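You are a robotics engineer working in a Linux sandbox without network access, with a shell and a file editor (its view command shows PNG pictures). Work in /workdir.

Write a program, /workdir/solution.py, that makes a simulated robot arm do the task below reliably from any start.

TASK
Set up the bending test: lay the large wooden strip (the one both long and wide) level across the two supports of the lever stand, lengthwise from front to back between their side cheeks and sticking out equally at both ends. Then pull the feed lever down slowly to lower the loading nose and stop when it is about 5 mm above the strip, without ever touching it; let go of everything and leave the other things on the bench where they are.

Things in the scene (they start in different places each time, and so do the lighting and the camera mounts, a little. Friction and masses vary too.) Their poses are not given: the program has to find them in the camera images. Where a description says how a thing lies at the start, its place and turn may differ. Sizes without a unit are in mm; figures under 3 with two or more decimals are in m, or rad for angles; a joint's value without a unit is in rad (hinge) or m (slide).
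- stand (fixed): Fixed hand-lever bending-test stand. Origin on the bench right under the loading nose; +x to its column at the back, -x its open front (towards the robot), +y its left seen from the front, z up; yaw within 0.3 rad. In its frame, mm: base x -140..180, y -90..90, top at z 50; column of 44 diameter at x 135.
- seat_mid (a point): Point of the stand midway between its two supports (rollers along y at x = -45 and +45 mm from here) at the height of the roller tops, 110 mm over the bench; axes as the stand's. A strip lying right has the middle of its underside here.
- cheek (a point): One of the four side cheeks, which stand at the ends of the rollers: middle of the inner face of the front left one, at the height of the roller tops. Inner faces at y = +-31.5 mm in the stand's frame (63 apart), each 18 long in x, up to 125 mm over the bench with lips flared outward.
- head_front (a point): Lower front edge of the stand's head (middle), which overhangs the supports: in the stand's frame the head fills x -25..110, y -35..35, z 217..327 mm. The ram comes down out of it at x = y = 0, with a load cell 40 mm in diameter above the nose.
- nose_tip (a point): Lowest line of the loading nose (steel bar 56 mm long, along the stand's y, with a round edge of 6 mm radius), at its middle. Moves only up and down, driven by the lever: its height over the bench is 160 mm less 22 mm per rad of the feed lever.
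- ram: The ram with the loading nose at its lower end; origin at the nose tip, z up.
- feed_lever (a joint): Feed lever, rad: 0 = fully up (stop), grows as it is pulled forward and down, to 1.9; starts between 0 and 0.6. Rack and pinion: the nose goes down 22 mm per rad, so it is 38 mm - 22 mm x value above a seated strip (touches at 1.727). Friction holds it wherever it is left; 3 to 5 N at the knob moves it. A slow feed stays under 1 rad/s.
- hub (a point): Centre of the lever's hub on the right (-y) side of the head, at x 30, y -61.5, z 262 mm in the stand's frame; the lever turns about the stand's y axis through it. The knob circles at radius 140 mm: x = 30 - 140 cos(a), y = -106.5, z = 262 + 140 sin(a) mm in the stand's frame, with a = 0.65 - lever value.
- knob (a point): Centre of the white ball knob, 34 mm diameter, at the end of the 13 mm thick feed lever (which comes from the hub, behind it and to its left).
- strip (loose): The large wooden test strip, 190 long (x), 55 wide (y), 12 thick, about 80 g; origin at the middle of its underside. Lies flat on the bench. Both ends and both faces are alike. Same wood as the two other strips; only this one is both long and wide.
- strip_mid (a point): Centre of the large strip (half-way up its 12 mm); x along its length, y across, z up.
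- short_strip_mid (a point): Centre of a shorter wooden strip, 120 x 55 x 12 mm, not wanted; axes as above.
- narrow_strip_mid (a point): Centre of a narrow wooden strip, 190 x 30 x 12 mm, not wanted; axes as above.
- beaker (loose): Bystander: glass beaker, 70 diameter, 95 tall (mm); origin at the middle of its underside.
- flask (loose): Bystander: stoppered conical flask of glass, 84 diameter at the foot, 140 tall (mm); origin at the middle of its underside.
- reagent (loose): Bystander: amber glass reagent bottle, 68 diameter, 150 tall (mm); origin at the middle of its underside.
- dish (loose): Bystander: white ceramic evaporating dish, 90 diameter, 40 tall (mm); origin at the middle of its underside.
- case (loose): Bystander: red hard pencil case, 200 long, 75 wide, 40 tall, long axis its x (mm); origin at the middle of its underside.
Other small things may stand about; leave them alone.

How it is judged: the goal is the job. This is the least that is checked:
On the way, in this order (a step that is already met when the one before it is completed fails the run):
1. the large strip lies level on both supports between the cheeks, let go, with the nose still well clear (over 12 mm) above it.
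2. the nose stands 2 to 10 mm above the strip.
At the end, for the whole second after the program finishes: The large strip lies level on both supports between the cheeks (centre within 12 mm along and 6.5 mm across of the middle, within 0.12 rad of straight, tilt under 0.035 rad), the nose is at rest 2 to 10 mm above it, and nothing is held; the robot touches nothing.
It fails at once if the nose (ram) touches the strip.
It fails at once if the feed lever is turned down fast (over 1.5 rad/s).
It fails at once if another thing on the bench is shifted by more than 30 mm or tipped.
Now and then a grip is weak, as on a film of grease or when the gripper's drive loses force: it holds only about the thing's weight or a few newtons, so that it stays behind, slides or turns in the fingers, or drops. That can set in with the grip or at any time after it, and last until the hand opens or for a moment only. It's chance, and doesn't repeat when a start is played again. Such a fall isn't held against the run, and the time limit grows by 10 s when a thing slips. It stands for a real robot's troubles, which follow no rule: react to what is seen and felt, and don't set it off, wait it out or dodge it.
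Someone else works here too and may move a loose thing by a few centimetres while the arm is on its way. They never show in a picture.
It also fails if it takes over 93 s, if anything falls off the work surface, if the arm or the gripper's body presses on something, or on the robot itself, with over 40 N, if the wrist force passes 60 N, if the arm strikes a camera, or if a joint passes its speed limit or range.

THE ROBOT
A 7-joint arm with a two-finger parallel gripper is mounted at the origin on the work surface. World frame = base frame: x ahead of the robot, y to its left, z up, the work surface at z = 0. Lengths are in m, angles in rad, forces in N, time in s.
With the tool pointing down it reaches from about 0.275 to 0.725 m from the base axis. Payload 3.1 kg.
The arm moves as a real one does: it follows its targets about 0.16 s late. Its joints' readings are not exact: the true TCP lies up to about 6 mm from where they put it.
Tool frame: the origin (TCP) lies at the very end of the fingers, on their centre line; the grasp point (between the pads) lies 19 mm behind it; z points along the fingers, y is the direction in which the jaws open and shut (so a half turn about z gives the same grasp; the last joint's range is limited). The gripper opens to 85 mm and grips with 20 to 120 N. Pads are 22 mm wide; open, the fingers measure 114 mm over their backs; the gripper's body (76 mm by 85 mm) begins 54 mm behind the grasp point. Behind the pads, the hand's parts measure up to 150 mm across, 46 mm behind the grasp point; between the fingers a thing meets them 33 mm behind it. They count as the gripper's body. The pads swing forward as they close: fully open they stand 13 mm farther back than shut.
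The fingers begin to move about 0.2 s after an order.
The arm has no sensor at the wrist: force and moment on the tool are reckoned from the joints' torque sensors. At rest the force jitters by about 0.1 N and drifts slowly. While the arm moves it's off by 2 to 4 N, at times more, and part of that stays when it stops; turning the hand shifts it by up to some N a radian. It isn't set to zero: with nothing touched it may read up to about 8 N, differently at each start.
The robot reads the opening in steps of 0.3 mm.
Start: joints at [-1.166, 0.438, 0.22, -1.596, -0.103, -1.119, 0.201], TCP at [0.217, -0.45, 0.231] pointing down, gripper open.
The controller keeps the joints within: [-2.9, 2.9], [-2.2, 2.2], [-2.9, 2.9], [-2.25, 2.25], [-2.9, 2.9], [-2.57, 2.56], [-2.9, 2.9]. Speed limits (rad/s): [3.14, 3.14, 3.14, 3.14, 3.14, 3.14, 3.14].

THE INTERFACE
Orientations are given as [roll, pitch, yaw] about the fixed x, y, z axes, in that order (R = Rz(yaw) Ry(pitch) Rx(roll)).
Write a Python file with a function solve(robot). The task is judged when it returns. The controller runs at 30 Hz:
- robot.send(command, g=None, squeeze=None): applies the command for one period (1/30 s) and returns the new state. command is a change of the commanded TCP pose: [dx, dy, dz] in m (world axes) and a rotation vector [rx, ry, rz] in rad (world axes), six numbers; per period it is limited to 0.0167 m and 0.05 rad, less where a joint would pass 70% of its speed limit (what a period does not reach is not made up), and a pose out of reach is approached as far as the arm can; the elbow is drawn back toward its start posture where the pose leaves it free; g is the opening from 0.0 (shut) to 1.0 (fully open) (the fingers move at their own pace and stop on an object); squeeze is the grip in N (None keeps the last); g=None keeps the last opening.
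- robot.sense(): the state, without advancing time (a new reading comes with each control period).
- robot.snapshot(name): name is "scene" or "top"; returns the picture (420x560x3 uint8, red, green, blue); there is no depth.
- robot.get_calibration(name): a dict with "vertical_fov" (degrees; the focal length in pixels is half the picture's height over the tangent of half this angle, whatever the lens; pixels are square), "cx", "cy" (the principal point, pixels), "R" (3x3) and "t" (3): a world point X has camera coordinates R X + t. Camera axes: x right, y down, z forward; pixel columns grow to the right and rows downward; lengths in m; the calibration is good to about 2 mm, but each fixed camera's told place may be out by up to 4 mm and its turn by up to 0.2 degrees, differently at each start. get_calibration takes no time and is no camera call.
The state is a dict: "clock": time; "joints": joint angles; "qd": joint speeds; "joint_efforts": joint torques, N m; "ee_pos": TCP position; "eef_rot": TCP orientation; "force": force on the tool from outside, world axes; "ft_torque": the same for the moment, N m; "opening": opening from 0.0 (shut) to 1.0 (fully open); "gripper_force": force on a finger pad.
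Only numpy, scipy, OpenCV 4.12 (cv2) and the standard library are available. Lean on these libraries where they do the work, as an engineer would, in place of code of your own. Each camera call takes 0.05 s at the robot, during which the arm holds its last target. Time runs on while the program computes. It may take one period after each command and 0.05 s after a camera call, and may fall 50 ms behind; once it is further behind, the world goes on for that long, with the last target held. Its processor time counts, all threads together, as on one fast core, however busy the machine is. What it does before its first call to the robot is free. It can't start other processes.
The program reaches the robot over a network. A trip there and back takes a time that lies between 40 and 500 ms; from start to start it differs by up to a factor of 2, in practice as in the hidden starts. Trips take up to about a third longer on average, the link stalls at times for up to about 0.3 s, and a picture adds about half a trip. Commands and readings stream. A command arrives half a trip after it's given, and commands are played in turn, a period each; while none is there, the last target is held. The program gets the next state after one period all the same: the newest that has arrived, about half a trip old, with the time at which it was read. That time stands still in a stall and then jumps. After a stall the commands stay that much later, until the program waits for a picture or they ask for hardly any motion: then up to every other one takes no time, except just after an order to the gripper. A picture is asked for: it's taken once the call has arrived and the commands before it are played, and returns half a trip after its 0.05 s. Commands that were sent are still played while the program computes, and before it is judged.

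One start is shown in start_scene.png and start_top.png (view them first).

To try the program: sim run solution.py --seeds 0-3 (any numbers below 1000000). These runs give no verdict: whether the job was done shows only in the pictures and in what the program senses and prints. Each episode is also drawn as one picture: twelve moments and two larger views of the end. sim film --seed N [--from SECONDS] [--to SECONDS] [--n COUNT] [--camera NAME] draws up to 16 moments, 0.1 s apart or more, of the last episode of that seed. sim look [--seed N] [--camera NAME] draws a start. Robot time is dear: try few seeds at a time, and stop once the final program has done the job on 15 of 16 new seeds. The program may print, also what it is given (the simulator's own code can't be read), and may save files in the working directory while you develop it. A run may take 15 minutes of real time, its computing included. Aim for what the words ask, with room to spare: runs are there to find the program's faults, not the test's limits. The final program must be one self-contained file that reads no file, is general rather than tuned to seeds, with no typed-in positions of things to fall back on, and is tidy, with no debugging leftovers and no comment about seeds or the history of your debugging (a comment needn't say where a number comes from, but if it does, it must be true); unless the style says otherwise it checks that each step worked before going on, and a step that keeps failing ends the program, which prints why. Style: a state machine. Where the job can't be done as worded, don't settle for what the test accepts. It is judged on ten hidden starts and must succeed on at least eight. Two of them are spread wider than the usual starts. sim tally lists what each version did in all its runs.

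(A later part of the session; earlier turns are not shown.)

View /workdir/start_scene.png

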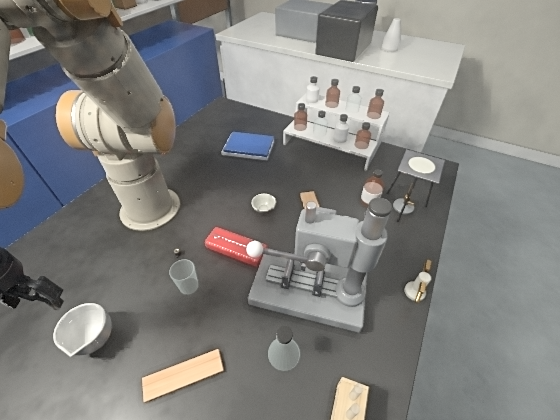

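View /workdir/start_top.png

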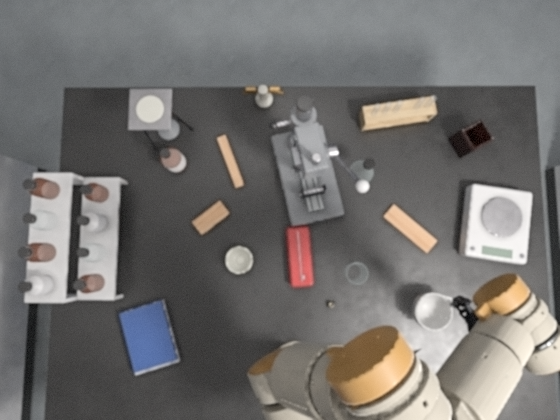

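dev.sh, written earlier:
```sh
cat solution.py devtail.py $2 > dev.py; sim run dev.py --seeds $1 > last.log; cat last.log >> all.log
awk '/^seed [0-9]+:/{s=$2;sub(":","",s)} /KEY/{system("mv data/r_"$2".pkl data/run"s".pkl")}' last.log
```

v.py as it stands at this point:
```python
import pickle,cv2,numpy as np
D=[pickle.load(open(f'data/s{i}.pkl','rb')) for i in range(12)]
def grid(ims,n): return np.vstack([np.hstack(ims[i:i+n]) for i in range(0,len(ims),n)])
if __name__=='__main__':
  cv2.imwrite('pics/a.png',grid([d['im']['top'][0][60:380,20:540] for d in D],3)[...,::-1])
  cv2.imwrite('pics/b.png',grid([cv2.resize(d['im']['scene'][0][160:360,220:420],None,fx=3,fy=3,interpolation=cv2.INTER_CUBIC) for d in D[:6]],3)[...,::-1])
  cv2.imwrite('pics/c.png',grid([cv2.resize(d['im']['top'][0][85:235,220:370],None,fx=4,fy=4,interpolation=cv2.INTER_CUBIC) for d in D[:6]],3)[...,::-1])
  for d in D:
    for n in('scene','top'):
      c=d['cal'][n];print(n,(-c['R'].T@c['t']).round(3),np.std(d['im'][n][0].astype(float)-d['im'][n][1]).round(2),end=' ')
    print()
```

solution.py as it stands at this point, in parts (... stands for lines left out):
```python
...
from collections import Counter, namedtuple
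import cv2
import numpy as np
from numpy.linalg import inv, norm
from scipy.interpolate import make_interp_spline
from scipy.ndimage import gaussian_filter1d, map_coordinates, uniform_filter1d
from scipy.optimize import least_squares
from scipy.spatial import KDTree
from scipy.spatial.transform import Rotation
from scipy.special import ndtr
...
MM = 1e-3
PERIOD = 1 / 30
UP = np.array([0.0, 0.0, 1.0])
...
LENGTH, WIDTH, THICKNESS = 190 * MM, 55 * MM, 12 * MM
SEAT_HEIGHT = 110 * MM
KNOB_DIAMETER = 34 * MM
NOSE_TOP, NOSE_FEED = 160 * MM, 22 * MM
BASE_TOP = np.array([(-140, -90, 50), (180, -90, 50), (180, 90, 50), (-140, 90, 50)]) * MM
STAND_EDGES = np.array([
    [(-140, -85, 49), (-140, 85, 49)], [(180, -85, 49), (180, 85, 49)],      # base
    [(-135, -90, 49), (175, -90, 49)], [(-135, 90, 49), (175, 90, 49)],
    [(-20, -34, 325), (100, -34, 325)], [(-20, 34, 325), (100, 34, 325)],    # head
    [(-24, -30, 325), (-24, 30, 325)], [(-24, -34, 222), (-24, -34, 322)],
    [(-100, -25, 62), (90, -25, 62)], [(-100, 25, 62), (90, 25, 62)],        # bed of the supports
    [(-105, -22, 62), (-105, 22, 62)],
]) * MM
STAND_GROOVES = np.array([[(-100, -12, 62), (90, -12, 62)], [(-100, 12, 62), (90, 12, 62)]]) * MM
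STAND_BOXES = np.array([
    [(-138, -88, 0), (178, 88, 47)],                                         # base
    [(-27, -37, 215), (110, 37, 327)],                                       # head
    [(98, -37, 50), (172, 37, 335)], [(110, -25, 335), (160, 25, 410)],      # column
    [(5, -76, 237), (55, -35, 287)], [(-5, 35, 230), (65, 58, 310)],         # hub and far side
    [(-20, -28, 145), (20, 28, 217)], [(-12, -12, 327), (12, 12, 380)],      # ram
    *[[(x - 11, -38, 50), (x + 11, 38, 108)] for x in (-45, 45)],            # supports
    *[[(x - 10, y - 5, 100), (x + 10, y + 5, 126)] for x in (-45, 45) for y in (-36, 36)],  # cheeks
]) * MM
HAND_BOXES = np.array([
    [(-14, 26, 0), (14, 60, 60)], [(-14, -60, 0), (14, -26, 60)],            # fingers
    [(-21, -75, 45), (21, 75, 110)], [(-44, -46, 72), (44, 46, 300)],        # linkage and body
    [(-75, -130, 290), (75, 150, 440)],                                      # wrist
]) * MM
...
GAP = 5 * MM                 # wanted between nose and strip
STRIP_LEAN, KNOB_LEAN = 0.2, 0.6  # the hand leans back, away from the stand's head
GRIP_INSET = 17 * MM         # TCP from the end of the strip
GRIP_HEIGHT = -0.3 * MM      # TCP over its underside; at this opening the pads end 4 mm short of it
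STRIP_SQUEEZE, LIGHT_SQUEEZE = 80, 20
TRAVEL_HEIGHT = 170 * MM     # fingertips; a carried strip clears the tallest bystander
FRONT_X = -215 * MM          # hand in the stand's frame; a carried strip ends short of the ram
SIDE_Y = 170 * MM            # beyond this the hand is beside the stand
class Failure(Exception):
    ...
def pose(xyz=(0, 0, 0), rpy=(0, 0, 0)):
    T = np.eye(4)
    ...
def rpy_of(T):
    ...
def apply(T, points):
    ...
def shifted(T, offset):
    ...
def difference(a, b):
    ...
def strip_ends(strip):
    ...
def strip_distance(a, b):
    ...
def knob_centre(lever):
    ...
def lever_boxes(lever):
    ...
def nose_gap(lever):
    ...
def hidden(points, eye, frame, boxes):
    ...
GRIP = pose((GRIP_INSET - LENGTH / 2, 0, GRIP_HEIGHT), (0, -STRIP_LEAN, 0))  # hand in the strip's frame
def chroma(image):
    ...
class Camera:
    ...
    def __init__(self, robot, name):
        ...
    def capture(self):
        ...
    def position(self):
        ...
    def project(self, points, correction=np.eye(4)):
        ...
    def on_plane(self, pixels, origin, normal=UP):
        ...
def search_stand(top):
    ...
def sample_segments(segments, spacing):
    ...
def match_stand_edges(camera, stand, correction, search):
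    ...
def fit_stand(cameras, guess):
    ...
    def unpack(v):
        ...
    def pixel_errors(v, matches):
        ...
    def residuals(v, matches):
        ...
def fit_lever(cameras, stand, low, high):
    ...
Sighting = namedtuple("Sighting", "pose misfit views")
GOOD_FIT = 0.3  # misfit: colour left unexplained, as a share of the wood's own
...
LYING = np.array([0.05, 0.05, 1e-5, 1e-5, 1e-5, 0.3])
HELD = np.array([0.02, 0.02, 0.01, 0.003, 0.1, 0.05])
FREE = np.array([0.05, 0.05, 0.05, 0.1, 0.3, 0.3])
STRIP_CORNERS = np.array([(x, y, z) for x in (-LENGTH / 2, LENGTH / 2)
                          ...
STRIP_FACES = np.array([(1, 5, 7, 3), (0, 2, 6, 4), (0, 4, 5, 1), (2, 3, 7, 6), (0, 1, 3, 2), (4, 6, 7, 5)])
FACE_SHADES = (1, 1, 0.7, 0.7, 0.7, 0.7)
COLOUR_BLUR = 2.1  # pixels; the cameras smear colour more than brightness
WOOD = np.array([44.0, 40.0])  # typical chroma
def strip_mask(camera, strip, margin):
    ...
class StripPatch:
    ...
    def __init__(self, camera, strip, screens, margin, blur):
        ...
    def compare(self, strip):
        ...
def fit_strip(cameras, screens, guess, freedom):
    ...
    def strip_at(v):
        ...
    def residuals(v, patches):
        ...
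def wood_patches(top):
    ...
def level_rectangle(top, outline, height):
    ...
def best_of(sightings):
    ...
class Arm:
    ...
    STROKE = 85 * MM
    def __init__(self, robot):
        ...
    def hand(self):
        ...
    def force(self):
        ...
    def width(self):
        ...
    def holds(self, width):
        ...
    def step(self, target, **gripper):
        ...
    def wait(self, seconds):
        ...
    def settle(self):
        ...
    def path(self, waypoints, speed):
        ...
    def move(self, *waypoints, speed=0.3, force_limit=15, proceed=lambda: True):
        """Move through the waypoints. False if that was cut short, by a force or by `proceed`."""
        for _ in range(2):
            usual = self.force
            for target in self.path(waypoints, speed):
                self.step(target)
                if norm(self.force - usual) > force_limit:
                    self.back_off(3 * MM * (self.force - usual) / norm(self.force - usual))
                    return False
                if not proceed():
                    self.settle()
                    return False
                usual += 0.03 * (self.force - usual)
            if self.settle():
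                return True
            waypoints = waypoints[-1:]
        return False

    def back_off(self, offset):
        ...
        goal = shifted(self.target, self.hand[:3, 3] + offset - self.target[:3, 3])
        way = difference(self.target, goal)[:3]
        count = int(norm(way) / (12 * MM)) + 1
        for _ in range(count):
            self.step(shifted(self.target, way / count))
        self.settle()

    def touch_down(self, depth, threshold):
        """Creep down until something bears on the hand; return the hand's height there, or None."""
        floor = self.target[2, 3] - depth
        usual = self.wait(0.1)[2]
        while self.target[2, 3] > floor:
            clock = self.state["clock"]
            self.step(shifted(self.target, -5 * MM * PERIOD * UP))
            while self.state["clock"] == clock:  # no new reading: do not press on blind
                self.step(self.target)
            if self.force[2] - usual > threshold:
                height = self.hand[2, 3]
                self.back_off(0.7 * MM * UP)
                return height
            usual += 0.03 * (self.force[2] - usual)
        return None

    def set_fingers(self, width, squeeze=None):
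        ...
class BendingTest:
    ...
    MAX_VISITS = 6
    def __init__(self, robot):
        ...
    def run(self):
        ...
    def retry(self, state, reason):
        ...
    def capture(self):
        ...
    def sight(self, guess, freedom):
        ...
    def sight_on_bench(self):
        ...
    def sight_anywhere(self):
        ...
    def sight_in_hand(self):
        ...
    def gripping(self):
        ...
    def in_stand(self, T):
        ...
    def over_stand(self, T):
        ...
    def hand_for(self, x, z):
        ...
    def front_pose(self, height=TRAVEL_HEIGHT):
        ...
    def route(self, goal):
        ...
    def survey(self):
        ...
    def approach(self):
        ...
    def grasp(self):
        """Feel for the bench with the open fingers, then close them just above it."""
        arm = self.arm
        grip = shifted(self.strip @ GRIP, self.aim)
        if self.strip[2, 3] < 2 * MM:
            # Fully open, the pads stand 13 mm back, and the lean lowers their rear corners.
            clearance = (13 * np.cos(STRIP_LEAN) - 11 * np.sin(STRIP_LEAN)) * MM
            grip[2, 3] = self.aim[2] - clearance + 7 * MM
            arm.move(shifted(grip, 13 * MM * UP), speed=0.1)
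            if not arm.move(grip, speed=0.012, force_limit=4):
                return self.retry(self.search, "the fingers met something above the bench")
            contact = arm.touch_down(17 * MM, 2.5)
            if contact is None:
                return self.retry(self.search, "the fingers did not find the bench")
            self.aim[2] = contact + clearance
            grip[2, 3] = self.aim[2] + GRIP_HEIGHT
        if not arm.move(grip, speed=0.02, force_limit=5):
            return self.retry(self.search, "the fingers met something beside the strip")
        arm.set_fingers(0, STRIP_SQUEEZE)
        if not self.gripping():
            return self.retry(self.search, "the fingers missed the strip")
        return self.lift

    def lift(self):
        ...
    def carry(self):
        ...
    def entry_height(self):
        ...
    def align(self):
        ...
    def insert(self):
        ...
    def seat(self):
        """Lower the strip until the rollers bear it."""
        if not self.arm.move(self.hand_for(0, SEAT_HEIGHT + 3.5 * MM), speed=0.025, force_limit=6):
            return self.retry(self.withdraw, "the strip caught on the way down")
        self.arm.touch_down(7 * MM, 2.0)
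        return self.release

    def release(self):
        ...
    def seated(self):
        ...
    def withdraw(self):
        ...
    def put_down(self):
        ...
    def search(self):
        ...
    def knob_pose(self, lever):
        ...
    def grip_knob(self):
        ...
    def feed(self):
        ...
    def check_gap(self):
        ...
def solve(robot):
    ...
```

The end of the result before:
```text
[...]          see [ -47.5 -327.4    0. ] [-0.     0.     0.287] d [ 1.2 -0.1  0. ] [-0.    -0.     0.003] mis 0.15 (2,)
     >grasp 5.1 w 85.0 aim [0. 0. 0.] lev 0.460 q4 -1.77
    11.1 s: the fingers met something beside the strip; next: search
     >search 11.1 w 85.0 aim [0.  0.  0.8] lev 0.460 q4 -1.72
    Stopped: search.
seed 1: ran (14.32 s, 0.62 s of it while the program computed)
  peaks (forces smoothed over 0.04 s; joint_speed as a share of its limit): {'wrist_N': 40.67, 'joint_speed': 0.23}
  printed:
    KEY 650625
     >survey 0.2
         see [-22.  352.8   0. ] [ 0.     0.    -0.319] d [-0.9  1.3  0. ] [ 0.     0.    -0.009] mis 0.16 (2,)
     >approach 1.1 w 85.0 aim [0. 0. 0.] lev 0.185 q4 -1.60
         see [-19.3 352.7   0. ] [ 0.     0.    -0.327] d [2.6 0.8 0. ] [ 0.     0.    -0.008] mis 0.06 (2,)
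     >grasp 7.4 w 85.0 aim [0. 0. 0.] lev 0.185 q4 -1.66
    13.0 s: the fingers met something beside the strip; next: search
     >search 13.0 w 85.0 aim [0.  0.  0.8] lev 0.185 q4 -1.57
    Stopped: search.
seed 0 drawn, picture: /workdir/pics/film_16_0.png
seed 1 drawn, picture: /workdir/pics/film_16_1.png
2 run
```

```bash
cd /workdir; cat > lg.py <<'E'
import pickle,sys,numpy as np
np.set_printoptions(linewidth=200,suppress=True,precision=3)
def load(s):
    f=open(f'data/run{s}.pkl','rb');o=[]
    try:
        while 1:o.append(pickle.load(f))
    except Exception: return o
if __name__=='__main__':
    a,b=map(float,sys.argv[2:4]);k=int(sys.argv[4]) if len(sys.argv)>4 else 1
    for i,e in enumerate(load(sys.argv[1])):
        if e[0]=='s' and a<=e[1]['clock']<=b and (i%k==0 or e[2]):
            s=e[1];print('%.2f'%s['clock'],(s['ee_pos']*1e3).round(1),s['force'].round(1),'w %.1f gf %.1f'%(s['opening']*85,s['gripper_force']),e[2] or '')
E
python lg.py 0 8.8 11.2 2; python lg.py 1 11.5 13.1
```

```text
8.81 [ 447.9 -340.1   -8.3] [-2.   1.8 -5.5] w 85.0 gf 0.0 
8.88 [ 447.9 -340.1   -8.7] [-2.1  2.  -5.7] w 85.0 gf 0.0 
8.95 [ 447.9 -340.1   -9. ] [-2.4  1.9 -5.3] w 85.0 gf 0.0 
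9.02 [ 447.9 -340.1   -9.4] [-2.3  1.7 -5.4] w 85.0 gf 0.0 
9.08 [ 447.9 -340.1   -9.7] [-2.9  1.9 -3.8] w 85.0 gf 0.9 
9.14 [ 448.  -340.1   -9.8] [-3.3  3.2 -0.8] w 85.0 gf 2.3 
9.21 [ 448.  -340.2  -10. ] [-4.3  4.2  3.4] w 85.0 gf 4.4 
9.28 [ 448.  -340.2  -10. ] [-4.6  4.7  5.1] w 85.0 gf 5.2 
9.34 [ 448.  -340.2  -10. ] [-4.1  4.4  4.9] w 85.0 gf 5.2 
9.41 [ 448.  -340.1  -10. ] [-3.9  4.   4. ] w 85.0 gf 4.7 
9.45 [ 448.  -340.1  -10. ] [-3.6  3.7  3.8] w 85.0 gf 4.7 
9.54 [ 448.  -340.1  -10. ] [-3.3  3.3  2.9] w 85.0 gf 4.3 
9.61 [ 448.  -340.1   -9.9] [-3.8  3.4  2.5] w 85.0 gf 4.0 
9.68 [ 448.  -340.1   -9.9] [-3.8  3.2  1.9] w 85.0 gf 3.7 
9.74 [ 448.  -340.1   -9.9] [-4.3  3.1  1.7] w 85.0 gf 3.6 
9.82 [ 448.  -340.1   -9.9] [-3.6  2.5  1.4] w 85.0 gf 3.5 
9.88 [ 447.9 -340.    -9.7] [-2.1  0.5 -3.6] w 85.0 gf 1.0 
9.94 [ 447.1 -339.2   -9.1] [-2.6  1.4 -5.5] w 85.0 gf 0.0 
10.02 [ 447.2 -339.4   -6.7] [-3.5  0.8 -5. ] w 85.0 gf 0.0 
10.08 [ 448.3 -340.6   -6. ] [-2.1  1.4 -4.7] w 85.0 gf 0.0 
10.15 [ 448.7 -341.3   -7.6] [-2.4  1.7 -4.7] w 85.0 gf 0.0 
10.22 [ 449.  -341.6   -9.6] [-2.5  0.9 -5.3] w 85.0 gf 0.1 
10.28 [ 449.  -341.8  -10. ] [-4.   5.4  7.4] w 85.0 gf 6.1 
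10.34 [ 449.  -341.8  -10.1] [-5.6  6.  13.1] w 85.0 gf 9.1 
10.42 [ 449.  -341.8  -10.1] [-5.9  5.9 12.6] w 85.0 gf 8.7 
10.47 [ 449.  -341.8  -10.1] [-5.3  6.1 10.6] w 85.0 gf 7.8 
10.54 [ 449.  -341.8  -10.1] [-5.3  6.3  9.6] w 85.0 gf 7.3 
10.62 [ 449.  -341.8  -10.1] [-5.4  6.5  9.2] w 85.0 gf 7.0 
10.68 [ 449.  -341.8  -10.1] [-5.5  6.7  9. ] w 85.0 gf 7.0 
10.74 [ 449.  -341.8  -10.1] [-5.5  6.2  8.7] w 85.0 gf 6.9 
10.82 [ 449.  -341.8  -10.1] [-5.5  6.4  8.3] w 85.0 gf 6.6 
10.88 [ 449.1 -341.8  -10.1] [-6.   7.3 12.2] w 85.0 gf 8.5 
10.95 [ 449.  -341.8  -10.1] [-6.3  7.4 12.4] w 85.0 gf 8.7 
11.02 [ 449.  -341.8  -10.1] [-6.2  7.4 12.1] w 85.0 gf 8.6 
11.07 [ 449.1 -341.8  -10.2] [-6.5  7.5 12. ] w 85.0 gf 8.5 
11.50 [458.  389.6  -9.9] [-1.4 -2.4  9.2] w 85.0 gf 4.1 
11.53 [458.  389.6  -9.8] [-1.4 -2.4  9.3] w 85.0 gf 4.2 
11.57 [458.  389.6  -9.8] [-0.6 -2.6  7. ] w 85.0 gf 3.1 
11.59 [458.  389.6  -9.8] [-0.6 -2.7  7.3] w 85.0 gf 3.1 
11.63 [458.  389.6  -9.8] [-0.4 -2.3  6.3] w 85.0 gf 2.5 
11.67 [458.  389.6  -9.7] [ 0.1 -2.6  4.9] w 85.0 gf 2.0 
11.69 [458.  389.6  -9.8] [ 0.2 -2.4  4.8] w 85.0 gf 1.9 
11.73 [457.9 389.6  -9.7] [ 0.6 -2.3  3.6] w 85.0 gf 1.4 
11.76 [458.  389.7  -9.7] [ 1.  -1.8  2.8] w 85.0 gf 0.9 
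11.80 [458.5 390.2  -9.6] [ 1.1 -1.1  2. ] w 85.0 gf 0.3 
11.83 [458.8 390.2 -10. ] [-6.  -1.5 17.3] w 85.0 gf 8.4 
11.87 [458.8 390.3 -10.1] [-11.3  -4.2  24.9] w 85.0 gf 12.0 
11.90 [458.8 390.3 -10.2] [-13.5  -5.4  32.4] w 85.0 gf 15.8 
11.93 [458.9 390.3 -10.2] [-16.6  -5.9  36.7] w 85.0 gf 18.0 
11.96 [458.9 390.3 -10.2] [-16.   -5.8  34.8] w 85.0 gf 16.8 
11.99 [458.9 390.3 -10.2] [-16.   -6.6  37.4] w 85.0 gf 18.2 
12.03 [458.9 390.3 -10.2] [-15.8  -6.2  35.1] w 85.0 gf 17.0 
12.07 [458.9 390.2 -10.2] [-16.3  -6.6  36.6] w 85.0 gf 17.8 
12.09 [458.9 390.3 -10.2] [-15.9  -6.4  35.7] w 85.0 gf 17.3 
12.13 [458.9 390.3 -10.2] [-16.5  -6.4  36.3] w 85.0 gf 17.7 
12.17 [458.9 390.3 -10.2] [-16.3  -6.5  35.8] w 85.0 gf 17.5 
12.20 [458.9 390.3 -10.2] [-16.2  -6.3  35.8] w 85.0 gf 17.6 
12.23 [458.9 390.3 -10.2] [-16.5  -6.4  36.1] w 85.0 gf 17.6 
12.27 [458.9 390.3 -10.2] [-16.3  -6.5  35.9] w 85.0 gf 17.6 
12.29 [458.9 390.2 -10.2] [-16.2  -6.4  36.4] w 85.0 gf 17.7 
12.33 [458.9 390.3 -10.2] [-16.3  -6.6  36.2] w 85.0 gf 17.6 
12.37 [458.9 390.3 -10.2] [-16.4  -6.4  36.2] w 85.0 gf 17.7 
12.40 [458.9 390.3 -10.2] [-16.3  -6.7  36.3] w 85.0 gf 17.6 
12.43 [458.9 390.3 -10.2] [-16.4  -6.7  36.3] w 85.0 gf 17.7 
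12.47 [458.9 390.3 -10.2] [-16.3  -6.5  36.4] w 85.0 gf 17.6 
12.49 [458.9 390.3 -10.2] [-16.4  -6.5  36.5] w 85.0 gf 17.7 
12.53 [458.9 390.3 -10.2] [-16.5  -6.6  36.2] w 85.0 gf 17.7 
12.56 [458.9 390.3 -10.2] [-16.3  -6.6  36.2] w 85.0 gf 17.7 
12.60 [458.9 390.3 -10.2] [-16.5  -6.7  36.5] w 85.0 gf 17.7 
12.62 [458.9 390.3 -10.2] [-16.4  -6.5  36.4] w 85.0 gf 17.7 
12.67 [458.9 390.3 -10.2] [-16.5  -6.6  36.4] w 85.0 gf 17.7 
12.70 [458.9 390.3 -10.2] [-16.5  -6.6  36.6] w 85.0 gf 17.7 
12.73 [458.9 390.3 -10.2] [-16.6  -6.7  36.5] w 85.0 gf 17.7 
12.77 [458.9 390.3 -10.2] [-16.6  -6.7  36.6] w 85.0 gf 17.7 
12.79 [458.9 390.2 -10.2] [-16.5  -6.5  36.6] w 85.0 gf 17.7 
12.83 [458.9 390.3 -10.2] [-16.6  -6.7  36.5] w 85.0 gf 17.8 
12.86 [458.9 390.3 -10.2] [-16.8  -6.7  36.7] w 85.0 gf 17.8 
12.90 [458.9 390.3 -10.2] [-16.5  -6.5  36.7] w 85.0 gf 17.8 
12.93 [458.9 390.3 -10.2] [-16.6  -6.9  36.6] w 85.0 gf 17.8 
12.97 [458.9 390.3 -10.2] [-16.6  -6.7  36.6] w 85.0 gf 17.8
```

```bash
cd /workdir; python - <<'E'
s=open('solution.py').read()
a=s.index("            for target in self.path(waypoints, speed):");b=s.index("                if not proceed():")
s=s[:a]+"""            path = self.path(waypoints, speed)
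            for index, target in enumerate(path):
                self.step(target)
                heading = target[:3, 3] - path[max(index - 10, 0)][:3, 3]
                heading /= norm(heading) + 1e-9
                if (usual - self.force) @ heading > force_limit:
                    self.back_off(-3 * MM * heading)
                    return False
"""+s[b:]
open('solution.py','w').write(s)
E
sh dev.sh 0-1; cat last.log
```

```text
seed 0: ran (12.62 s, 0.5 s of it while the program computed)
  peaks (forces smoothed over 0.04 s; joint_speed as a share of its limit): {'wrist_N': 21.56, 'joint_speed': 0.25}
  printed:
    KEY 440213
     >survey 0.3
         see [ -48.7 -327.7    0. ] [-0.     0.     0.284] d [-2.1 -1.8  0. ] [-0.     0.     0.003] mis 0.11 (2,)
     >approach 1.0 w 85.0 aim [0. 0. 0.] lev 0.460 q4 -1.60
         see [ -47.5 -327.5    0. ] [-0.     0.     0.288] d [ 1.2 -0.1  0. ] [-0.    -0.     0.003] mis 0.15 (2,)
     >grasp 5.1 w 85.0 aim [0. 0. 0.] lev 0.460 q4 -1.77
    11.2 s: the fingers met something beside the strip; next: search
     >search 11.2 w 85.0 aim [0.  0.  0.8] lev 0.460 q4 -1.73
    Stopped: search.
seed 1: ran (14.08 s, 0.46 s of it while the program computed)
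  peaks (forces smoothed over 0.04 s; joint_speed as a share of its limit): {'wrist_N': 32.68, 'joint_speed': 0.23}
  printed:
    KEY 650625
     >survey 0.2
         see [-22.  352.8   0. ] [ 0.     0.    -0.319] d [-0.8  1.1  0. ] [ 0.     0.    -0.011] mis 0.16 (2,)
     >approach 0.9 w 85.0 aim [0. 0. 0.] lev 0.185 q4 -1.60
         see [-19.2 352.7   0. ] [ 0.     0.    -0.327] d [2.6 0.8 0. ] [ 0.     0.    -0.008] mis 0.06 (2,)
     >grasp 7.2 w 85.0 aim [0. 0. 0.] lev 0.185 q4 -1.66
    12.7 s: the fingers met something beside the strip; next: search
     >search 12.7 w 85.0 aim [0.  0.  0.9] lev 0.185 q4 -1.58
    Stopped: search.
seed 0 drawn, picture: /workdir/pics/film_18_0.png
seed 1 drawn, picture: /workdir/pics/film_18_1.png
2 run
```

```bash
cd /workdir; python lg.py 0 9.0 10.6 2; grep -n "def move" -A22 solution.py
```

```text
9.00 [ 447.9 -340.1   -9. ] [-2.2  1.8 -5.5] w 85.0 gf 0.0 
9.06 [ 447.9 -340.1   -9.4] [-2.4  1.8 -5.6] w 85.0 gf 0.0 
9.13 [ 447.9 -340.1   -9.7] [-2.7  2.1 -3.9] w 85.0 gf 0.9 
9.19 [ 447.9 -340.2   -9.8] [-3.4  2.9 -0.8] w 85.0 gf 2.3 
9.26 [ 447.9 -340.2  -10. ] [-4.3  4.4  3.4] w 85.0 gf 4.4 
9.32 [ 448.  -340.2  -10. ] [-4.7  5.   5.5] w 85.0 gf 5.4 
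9.40 [ 448.  -340.2  -10. ] [-3.9  4.4  5. ] w 85.0 gf 5.2 
9.45 [ 447.9 -340.2  -10. ] [-3.8  4.1  3.7] w 85.0 gf 4.6 
9.53 [ 447.9 -340.2  -10. ] [-3.3  3.6  3.4] w 85.0 gf 4.4 
9.59 [ 447.9 -340.2  -10. ] [-3.2  3.3  3.1] w 85.0 gf 4.3 
9.66 [ 448.  -340.2   -9.9] [-3.8  3.3  2.6] w 85.0 gf 4.1 
9.73 [ 448.  -340.2   -9.9] [-3.9  3.4  2. ] w 85.0 gf 3.8 
9.80 [ 448.  -340.2   -9.9] [-3.8  3.2  1.6] w 85.0 gf 3.6 
9.87 [ 448.  -340.2   -9.9] [-3.9  2.8  1.3] w 85.0 gf 3.5 
9.92 [ 448.  -340.2   -9.8] [-2.9  1.4  0.2] w 85.0 gf 2.7 
9.99 [ 447.4 -339.5   -9.3] [-2.5  0.9 -5.7] w 85.0 gf 0.0 
10.07 [ 447.  -339.2   -7.4] [-2.6  1.2 -5.6] w 85.0 gf 0.0 
10.12 [ 447.3 -339.7   -5.3] [-2.2  2.1 -5.3] w 85.0 gf 0.0 
10.19 [ 447.9 -340.4   -3.9] [-1.5  1.2 -4. ] w 85.0 gf 0.0 
10.27 [ 448.1 -340.4   -6.2] [-2.   1.3 -5.3] w 85.0 gf 0.0 
10.32 [ 448.1 -340.2   -8.8] [-1.9  1.3 -4.9] w 85.0 gf 0.0 
10.39 [ 447.9 -340.2  -10.1] [-5.3  6.6 12.7] w 85.0 gf 9.0 
10.45 [ 447.9 -340.2  -10.3] [-6.6  7.2 20. ] w 85.0 gf 12.7 
10.53 [ 447.9 -340.2  -10.2] [-6.4  6.8 16.5] w 85.0 gf 10.9 
10.60 [ 447.9 -340.2  -10.2] [-5.6  7.  15.1] w 85.0 gf 9.9 
448:    def move(self, *waypoints, speed=0.3, force_limit=15, proceed=lambda: True):
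449-        """Move through the waypoints. False if that was cut short, by a force or by `proceed`."""
450-        for _ in range(2):
451-            usual = self.force
452-            path = self.path(waypoints, speed)
453-            for index, target in enumerate(path):
454-                self.step(target)
455-                heading = target[:3, 3] - path[max(index - 10, 0)][:3, 3]
456-                heading /= norm(heading) + 1e-9
457-                if (usual - self.force) @ heading > force_limit:
458-                    self.back_off(-3 * MM * heading)
459-                    return False
460-                if not proceed():
461-                    self.settle()
462-                    return False
463-                usual += 0.03 * (self.force - usual)
464-            if self.settle():
465-                return True
466-            waypoints = waypoints[-1:]
467-        return False
468-
469-    def back_off(self, offset):
470-        """Take the target back at once to just short of where the hand was last read."""
```

```bash
cd /workdir; python - <<'E'
s=open('solution.py').read()
s=s.replace('''    def touch_down(self, depth, threshold):
        """Creep down until something bears on the hand; return the hand's height there, or None."""''','''    def touch_down(self, depth, relief):
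        """Creep down to a contact and rise by `relief`; return the height of contact, or None."""''')
s=s.replace("usual > threshold:","usual > 2.2:").replace("self.back_off(0.7 * MM * UP)","self.back_off(relief * UP)")
s=s.replace("arm.touch_down(17 * MM, 2.5)","arm.touch_down(17 * MM, clearance + GRIP_HEIGHT)").replace("touch_down(7 * MM, 2.0)","touch_down(7 * MM, 0.7 * MM)")
s=s.replace("""            grip[2, 3] = self.aim[2] + GRIP_HEIGHT
        if not arm.move(grip""","""        elif not arm.move(grip""")
open('solution.py','w').write(s)
E
sh dev.sh 0-1; cat last.log
```

```text
seed 0: ran (13.13 s, 0.43 s of it while the program computed)
  peaks (forces smoothed over 0.04 s; joint_speed as a share of its limit): {'wrist_N': 16.3, 'joint_speed': 0.25}
  printed:
    KEY 440213
     >survey 0.3
         see [ -48.7 -327.7    0. ] [-0.     0.     0.284] d [-2.1 -2.   0. ] [-0.  0.  0.] mis 0.11 (2,)
     >approach 0.9 w 85.0 aim [0. 0. 0.] lev 0.460 q4 -1.60
         see [ -47.5 -327.4    0. ] [-0.     0.     0.287] d [ 1.2 -0.1  0. ] [-0.    -0.     0.003] mis 0.15 (2,)
     >grasp 5.0 w 85.0 aim [0. 0. 0.] lev 0.460 q4 -1.77
     >lift 10.4 w 52.3 aim [0.  0.  0.8] lev 0.460 q4 -1.73
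         see [ -47.6 -325.9   65.5] [0.001 0.101 0.274] d [1.2 1.  6.3] [-0.     0.1   -0.014] mis 0.28 (2,)
    11.8 s: the strip did not come up properly; next: put_down
     >put_down 11.8 w 52.3 aim [0.  0.  0.8] lev 0.460 q4 -1.72
    Stopped: put down.
seed 1: ran (42.32 s, 0.73 s of it while the program computed)
  peaks (forces smoothed over 0.04 s; joint_speed as a share of its limit): {'wrist_N': 26.8, 'joint_speed': 0.37}
  printed:
    KEY 650625
     >survey 0.2
         see [-22.  352.8   0. ] [ 0.     0.    -0.319] d [-0.9  1.3  0. ] [ 0.     0.    -0.009] mis 0.16 (2,)
     >approach 0.9 w 85.0 aim [0. 0. 0.] lev 0.185 q4 -1.60
         see [-19.2 352.7   0. ] [ 0.     0.    -0.326] d [2.7 0.8 0. ] [ 0.     0.    -0.008] mis 0.05 (2,)
     >grasp 7.3 w 85.0 aim [0. 0. 0.] lev 0.185 q4 -1.66
     >lift 12.7 w 52.3 aim [0.  0.  0.9] lev 0.185 q4 -1.58
         see [-19.8 354.   62.6] [-0.001 -0.018 -0.372] d [-0.7  1.5  3.4] [ 0.    -0.019 -0.046] mis 0.05 (2,)
     >carry 14.0 w 52.3 aim [0.  0.  0.9] lev 0.185 q4 -1.58
     >align 17.2 w 52.3 aim [0.  0.  0.9] lev 0.185 q4 -2.04
         see [-133.4    3.2  170.2] [ 0.    -0.011 -0.045] d [3.6 3.6 0.7] [ 0.    -0.011 -0.044] mis 0.05 (2,)
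         see [-136.6   -1.3  128. ] [ 0.     0.009 -0.004] d [4.2 2.9 0.6] [ 0.    -0.002 -0.047] mis 0.08 (2,)
     >insert 19.1 w 52.3 aim [0.  0.  0.9] lev 0.185 q4 -2.07
     >seat 21.9 w 52.3 aim [0.  0.  0.9] lev 0.185 q4 -1.69
     >release 23.9 w 52.3 aim [0.  0.  0.9] lev 0.185 q4 -1.70
         see [ -1.2   1.6 113.3] [ 0.001 -0.011 -0.007] d [-1.2  1.6  3.3] [ 0.001 -0.011 -0.007] mis 0.07 (2,)
     >grip_knob 26.6 w 85.0 aim [0.  0.  0.9] lev 0.185 q4 -1.96
     >feed 32.1 w 32.4 aim [0.  0.  0.9] lev 0.185 q4 -1.72
     >check_gap 37.5 w 32.4 aim [0.  0.  0.9] lev 0.185 q4 -1.85
    Done: the nose is 5.7 mm above the seated strip.
seed 0 drawn, picture: /workdir/pics/film_20_0.png
seed 1 drawn, picture: /workdir/pics/film_20_1.png
2 run
```

```bash
cd /workdir; cat > ov.py <<'E'
import sys,cv2,numpy as np
from lg import load
cols=[]
for a in sys.argv[1:]:
    s,idx=a.split(':');idx=eval('['+idx+']');im={};k=0
    for e in load(s):
        if e[0]=='im': im[e[1]]=e[2];t=e[3]['clock']
        if e[0]=='see':
            if k in idx:
                o=[]
                for n,u in zip(('scene','top'),e[2]):
                    c=u.mean(0).round();x=cv2.resize(cv2.getRectSubPix(im[n],(115,115),tuple(map(float,c))),None,fx=4,fy=4,interpolation=cv2.INTER_CUBIC)
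                    for p in u: cv2.circle(x,tuple(np.int32((p-c+57.5)*4)),2,(0,255,0),-1)
                    cv2.putText(x,'%s #%d t%.1f m%.2f'%(s,k,t,e[1]),(5,20),0,.6,(255,255,0),2);o.append(x)
                cols.append(np.vstack(o))
            k+=1
while len(cols)>4 and len(cols)%4: cols.append(cols[0]*0)
cv2.imwrite('pics/a.png',np.vstack([np.hstack(cols[i:i+4]) for i in range(0,len(cols),4)])[...,::-1])
E
python ov.py 0:2 1:2,4,5; python lg.py 1 11.3 12.8 3;python lg.py 1 22.5 24.8 3;  python lg.py 1 30.5 38.5 6
```

View /workdir/pics/a.png

View /workdir/pics/film_20_1.png

```text
11.31 [458.  389.5  -9.8] [-1.1 -1.7  8.8] w 85.0 gf 3.9 
11.41 [457.5 388.9  -8.8] [ 1.8 -0.4 -0.3] w 85.0 gf 0.0 
11.50 [458.3 388.9  -3.2] [ 2.5 -0.4  1.6] w 85.0 gf 0.0 
11.61 [458.3 388.9  -0.9] [ 2.2 -0.8  0.5] w 85.0 gf 0.0 
11.71 [457.6 389.1  -0.6] [ 2.1 -1.  -0. ] w 85.0 gf 0.0 
11.81 [457.6 389.1  -0.3] [ 1.9 -1.2 -0.2] w 85.0 gf 0.0 
11.88 [457.7 389.7  -0.1] [ 2.  -1.3 -0.1] w 85.0 gf 0.0 {'g': 0.0, 'squeeze': 80}
11.91 [457.7 389.7   0. ] [ 2.1 -1.3 -0.1] w 85.0 gf 0.0 
12.00 [457.7 389.8   0.1] [ 2.2 -1.8 -0.2] w 85.0 gf 0.0 
12.10 [457.6 390.    0.1] [ 2.1 -1.6 -0.2] w 84.4 gf 0.0 
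12.21 [457.7 389.9   0.3] [ 1.8 -1.8  0.3] w 70.5 gf 0.3 
12.30 [458.  389.5   0.6] [ 1.7 -1.7  0.7] w 57.5 gf 0.2 
12.41 [458.6 390.9   1.5] [-5.1  1.  23. ] w 52.3 gf 85.8 
12.50 [458.3 390.6   1.6] [ 0.3 -0.7  5.3] w 52.3 gf 83.9 
12.61 [458.3 390.5   1.6] [ 1.6 -0.3  2.6] w 52.3 gf 83.4 
12.78 [458.2 389.8   1.6] [ 1.1 -1.   0.2] w 52.3 gf 83.3 
22.58 [571.6  22.1 121.7] [ 0.4  0.3 -0.3] w 52.3 gf 83.3 
22.68 [571.6  22.2 119. ] [ 0.4  0.6 -0.3] w 52.3 gf 83.3 
22.78 [571.5  22.2 116.7] [ 0.9  0.5 -0.3] w 52.3 gf 83.3 
22.88 [571.5  22.3 115.1] [ 1.   1.  -0.2] w 52.3 gf 83.3 
22.98 [571.5  22.2 114.2] [ 0.9  0.8 -0.4] w 52.3 gf 83.3 
23.07 [571.6  22.2 113.9] [0.7 1.5 0.2] w 52.3 gf 83.3 
23.18 [571.6  22.1 113.8] [0.6 1.1 0.1] w 52.3 gf 83.3 
23.27 [571.6  22.  113.8] [0.7 1.1 0.1] w 52.3 gf 83.3 
23.38 [571.6  22.  113.7] [0.8 1.  0.1] w 52.3 gf 83.3 
23.48 [571.7  21.9 113.3] [0.9 1.4 0.2] w 52.3 gf 83.3 
23.58 [571.5  21.9 112.6] [0.6 1.7 0.3] w 52.3 gf 83.5 
23.68 [571.5  22.1 112.1] [0.8 1.2 0.4] w 52.3 gf 83.5 
23.78 [571.6  22.3 111.6] [0.4 1.8 2. ] w 52.3 gf 83.6 
23.88 [571.6  22.3 111.3] [-1.4  2.6  4.9] w 52.3 gf 83.9 
23.98 [571.6  22.3 111.1] [-1.9  2.6  5.8] w 52.3 gf 84.1 {'g': 1.0, 'squeeze': None}
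24.05 [571.6  22.3 111.1] [-2.5  2.1  6. ] w 52.3 gf 84.1 
24.15 [571.7  22.3 111.1] [-2.   1.9  5.9] w 52.3 gf 84.1 
24.24 [571.9  22.3 111. ] [1.  1.3 1. ] w 57.2 gf 0.0 
24.35 [572.   22.3 111. ] [1.1 1.2 1.4] w 72.3 gf 0.0 
24.45 [571.9  22.4 110.9] [0.7 1.4 0.8] w 84.4 gf 0.0 
24.55 [571.9  22.4 110.9] [1.3 1.5 0.3] w 85.0 gf 0.0 
24.65 [571.4  22.3 110.8] [1.  1.6 0.5] w 85.0 gf 0.0 
24.75 [571.3  22.3 110.8] [1.1 1.6 0.5] w 85.0 gf 0.0 
30.56 [595.1 -73.2 311.7] [-0.6  1.3 -0.2] w 85.0 gf 0.0 
30.59 [595.1 -72.9 311.5] [-0.6  1.2 -0.3] w 85.0 gf 0.0 {'g': 0.5647058823529412, 'squeeze': 20}
30.75 [595.2 -72.4 311. ] [-0.7  1.7 -0.2] w 85.0 gf 0.0 
30.96 [594.8 -74.3 310.3] [ 0.1  1.4 -0.4] w 82.6 gf 0.0 
31.16 [594.7 -74.8 309.7] [-0.1  1.3 -0.6] w 55.1 gf 0.0 
31.35 [594.7 -77.1 310.7] [ 0.3 -6.8 -2.1] w 48.1 gf 4.0 
31.43 [594.7 -77.1 310.7] [ 0.9 -6.2 -2.2] w 48.1 gf 3.6 {'g': 0.0, 'squeeze': None}
31.56 [594.7 -77.1 310.7] [ 0.6 -5.8 -2.3] w 48.1 gf 3.3 
31.75 [594.7 -77.1 310.7] [ 0.6 -5.7 -2.6] w 48.1 gf 3.3 
31.95 [595.7 -84.4 312.5] [  4.  -22.8  -4.9] w 32.4 gf 24.8 
32.12 [595.7 -84.4 312.4] [  3.3 -23.4  -2.8] w 32.4 gf 25.1 
32.32 [595.7 -84.4 312.5] [  3.6 -23.2  -2.9] w 32.4 gf 25.0 
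32.52 [595.7 -84.4 312.3] [ -0.8 -18.1   5.3] w 32.4 gf 25.1 
32.73 [594.1 -85.  308.7] [ -0.7 -14.9   5.6] w 32.4 gf 24.9 
32.92 [591.6 -85.7 302.7] [  3.  -12.8   3.8] w 32.4 gf 24.6 
33.12 [588.5 -86.6 294. ] [ -0.  -12.1   4.3] w 32.4 gf 24.6 
33.32 [585.8 -87.3 284.3] [ -1.7 -11.2   5. ] w 32.4 gf 24.7 
33.52 [583.8 -87.9 274. ] [ -3.9 -10.5   4.6] w 32.4 gf 24.8 
33.72 [582.5 -88.2 263.8] [ -4.  -10.1   4. ] w 32.4 gf 24.8 
33.92 [582.  -88.4 253.5] [-5.  -9.1  3.4] w 32.4 gf 24.8 
34.12 [582.2 -88.3 242.9] [-4.2 -9.1  2.9] w 32.4 gf 24.8 
34.32 [583.  -88.1 233.2] [-4.5 -8.8  3.3] w 32.4 gf 24.8 
34.52 [584.7 -87.6 222.7] [-5.  -8.3  3.2] w 32.4 gf 24.8 
34.73 [587.  -87.  212.8] [-5.2 -7.7  2.6] w 32.4 gf 24.8 
34.92 [589.9 -86.2 203.6] [-4.3 -7.   2.1] w 32.4 gf 24.8 
35.12 [593.7 -85.2 193.8] [-4.7 -5.6  2.5] w 32.4 gf 24.8 
35.32 [597.7 -84.1 185. ] [-1.9 -5.6  3.5] w 32.4 gf 24.8 
35.52 [602.6 -82.8 175.8] [ 2.4 -3.1  6.8] w 32.4 gf 24.8 
35.72 [607.6 -81.5 167.8] [1.7 3.1 8.2] w 32.4 gf 24.9 
35.92 [613.5 -79.9 159.4] [0.6 3.  8.3] w 32.4 gf 24.9 
36.12 [619.7 -78.2 152.1] [-0.2  2.1  7.3] w 32.4 gf 25.0 
36.32 [624.1 -77.  147.3] [-1.  2.  7.] w 32.4 gf 25.0 
36.52 [625.6 -76.6 145.9] [-1.4  0.8  5.5] w 32.4 gf 25.0 
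36.73 [626.2 -76.4 145.3] [-1.9 -2.   4.5] w 32.4 gf 24.9 
36.92 [626.8 -76.1 144.8] [-2.4 -7.9  2.1] w 32.4 gf 25.0 
37.12 [627.  -76.  144.6] [ -4.9 -10.9  -1. ] w 32.4 gf 25.0 
37.32 [627.2 -75.9 144.5] [ -5.5 -13.8  -2.5] w 32.4 gf 25.0 
37.52 [627.4 -75.8 144.3] [ -4.9 -16.9  -3.2] w 32.4 gf 25.1 
37.56 [627.5 -75.8 144.3] [ -4.7 -17.4  -3.2] w 32.4 gf 25.2 {'g': 0.823529411764706, 'squeeze': None}
37.68 [627.6 -75.7 144.2] [ -4.4 -19.1  -3.9] w 32.4 gf 25.3 
37.89 [627.7 -75.6 144. ] [ -4.1 -18.4  -3. ] w 32.4 gf 25.2 
38.09 [628.1 -69.1 143.4] [-1.1 -0.6  0.2] w 59.0 gf 0.0 
38.28 [626.3 -70.7 142.2] [-0.  -0.3  0.3] w 69.9 gf 0.0 
38.49 [626.2 -72.2 142.8] [ 0.2 -0.4  0.1] w 69.9 gf 0.0
```

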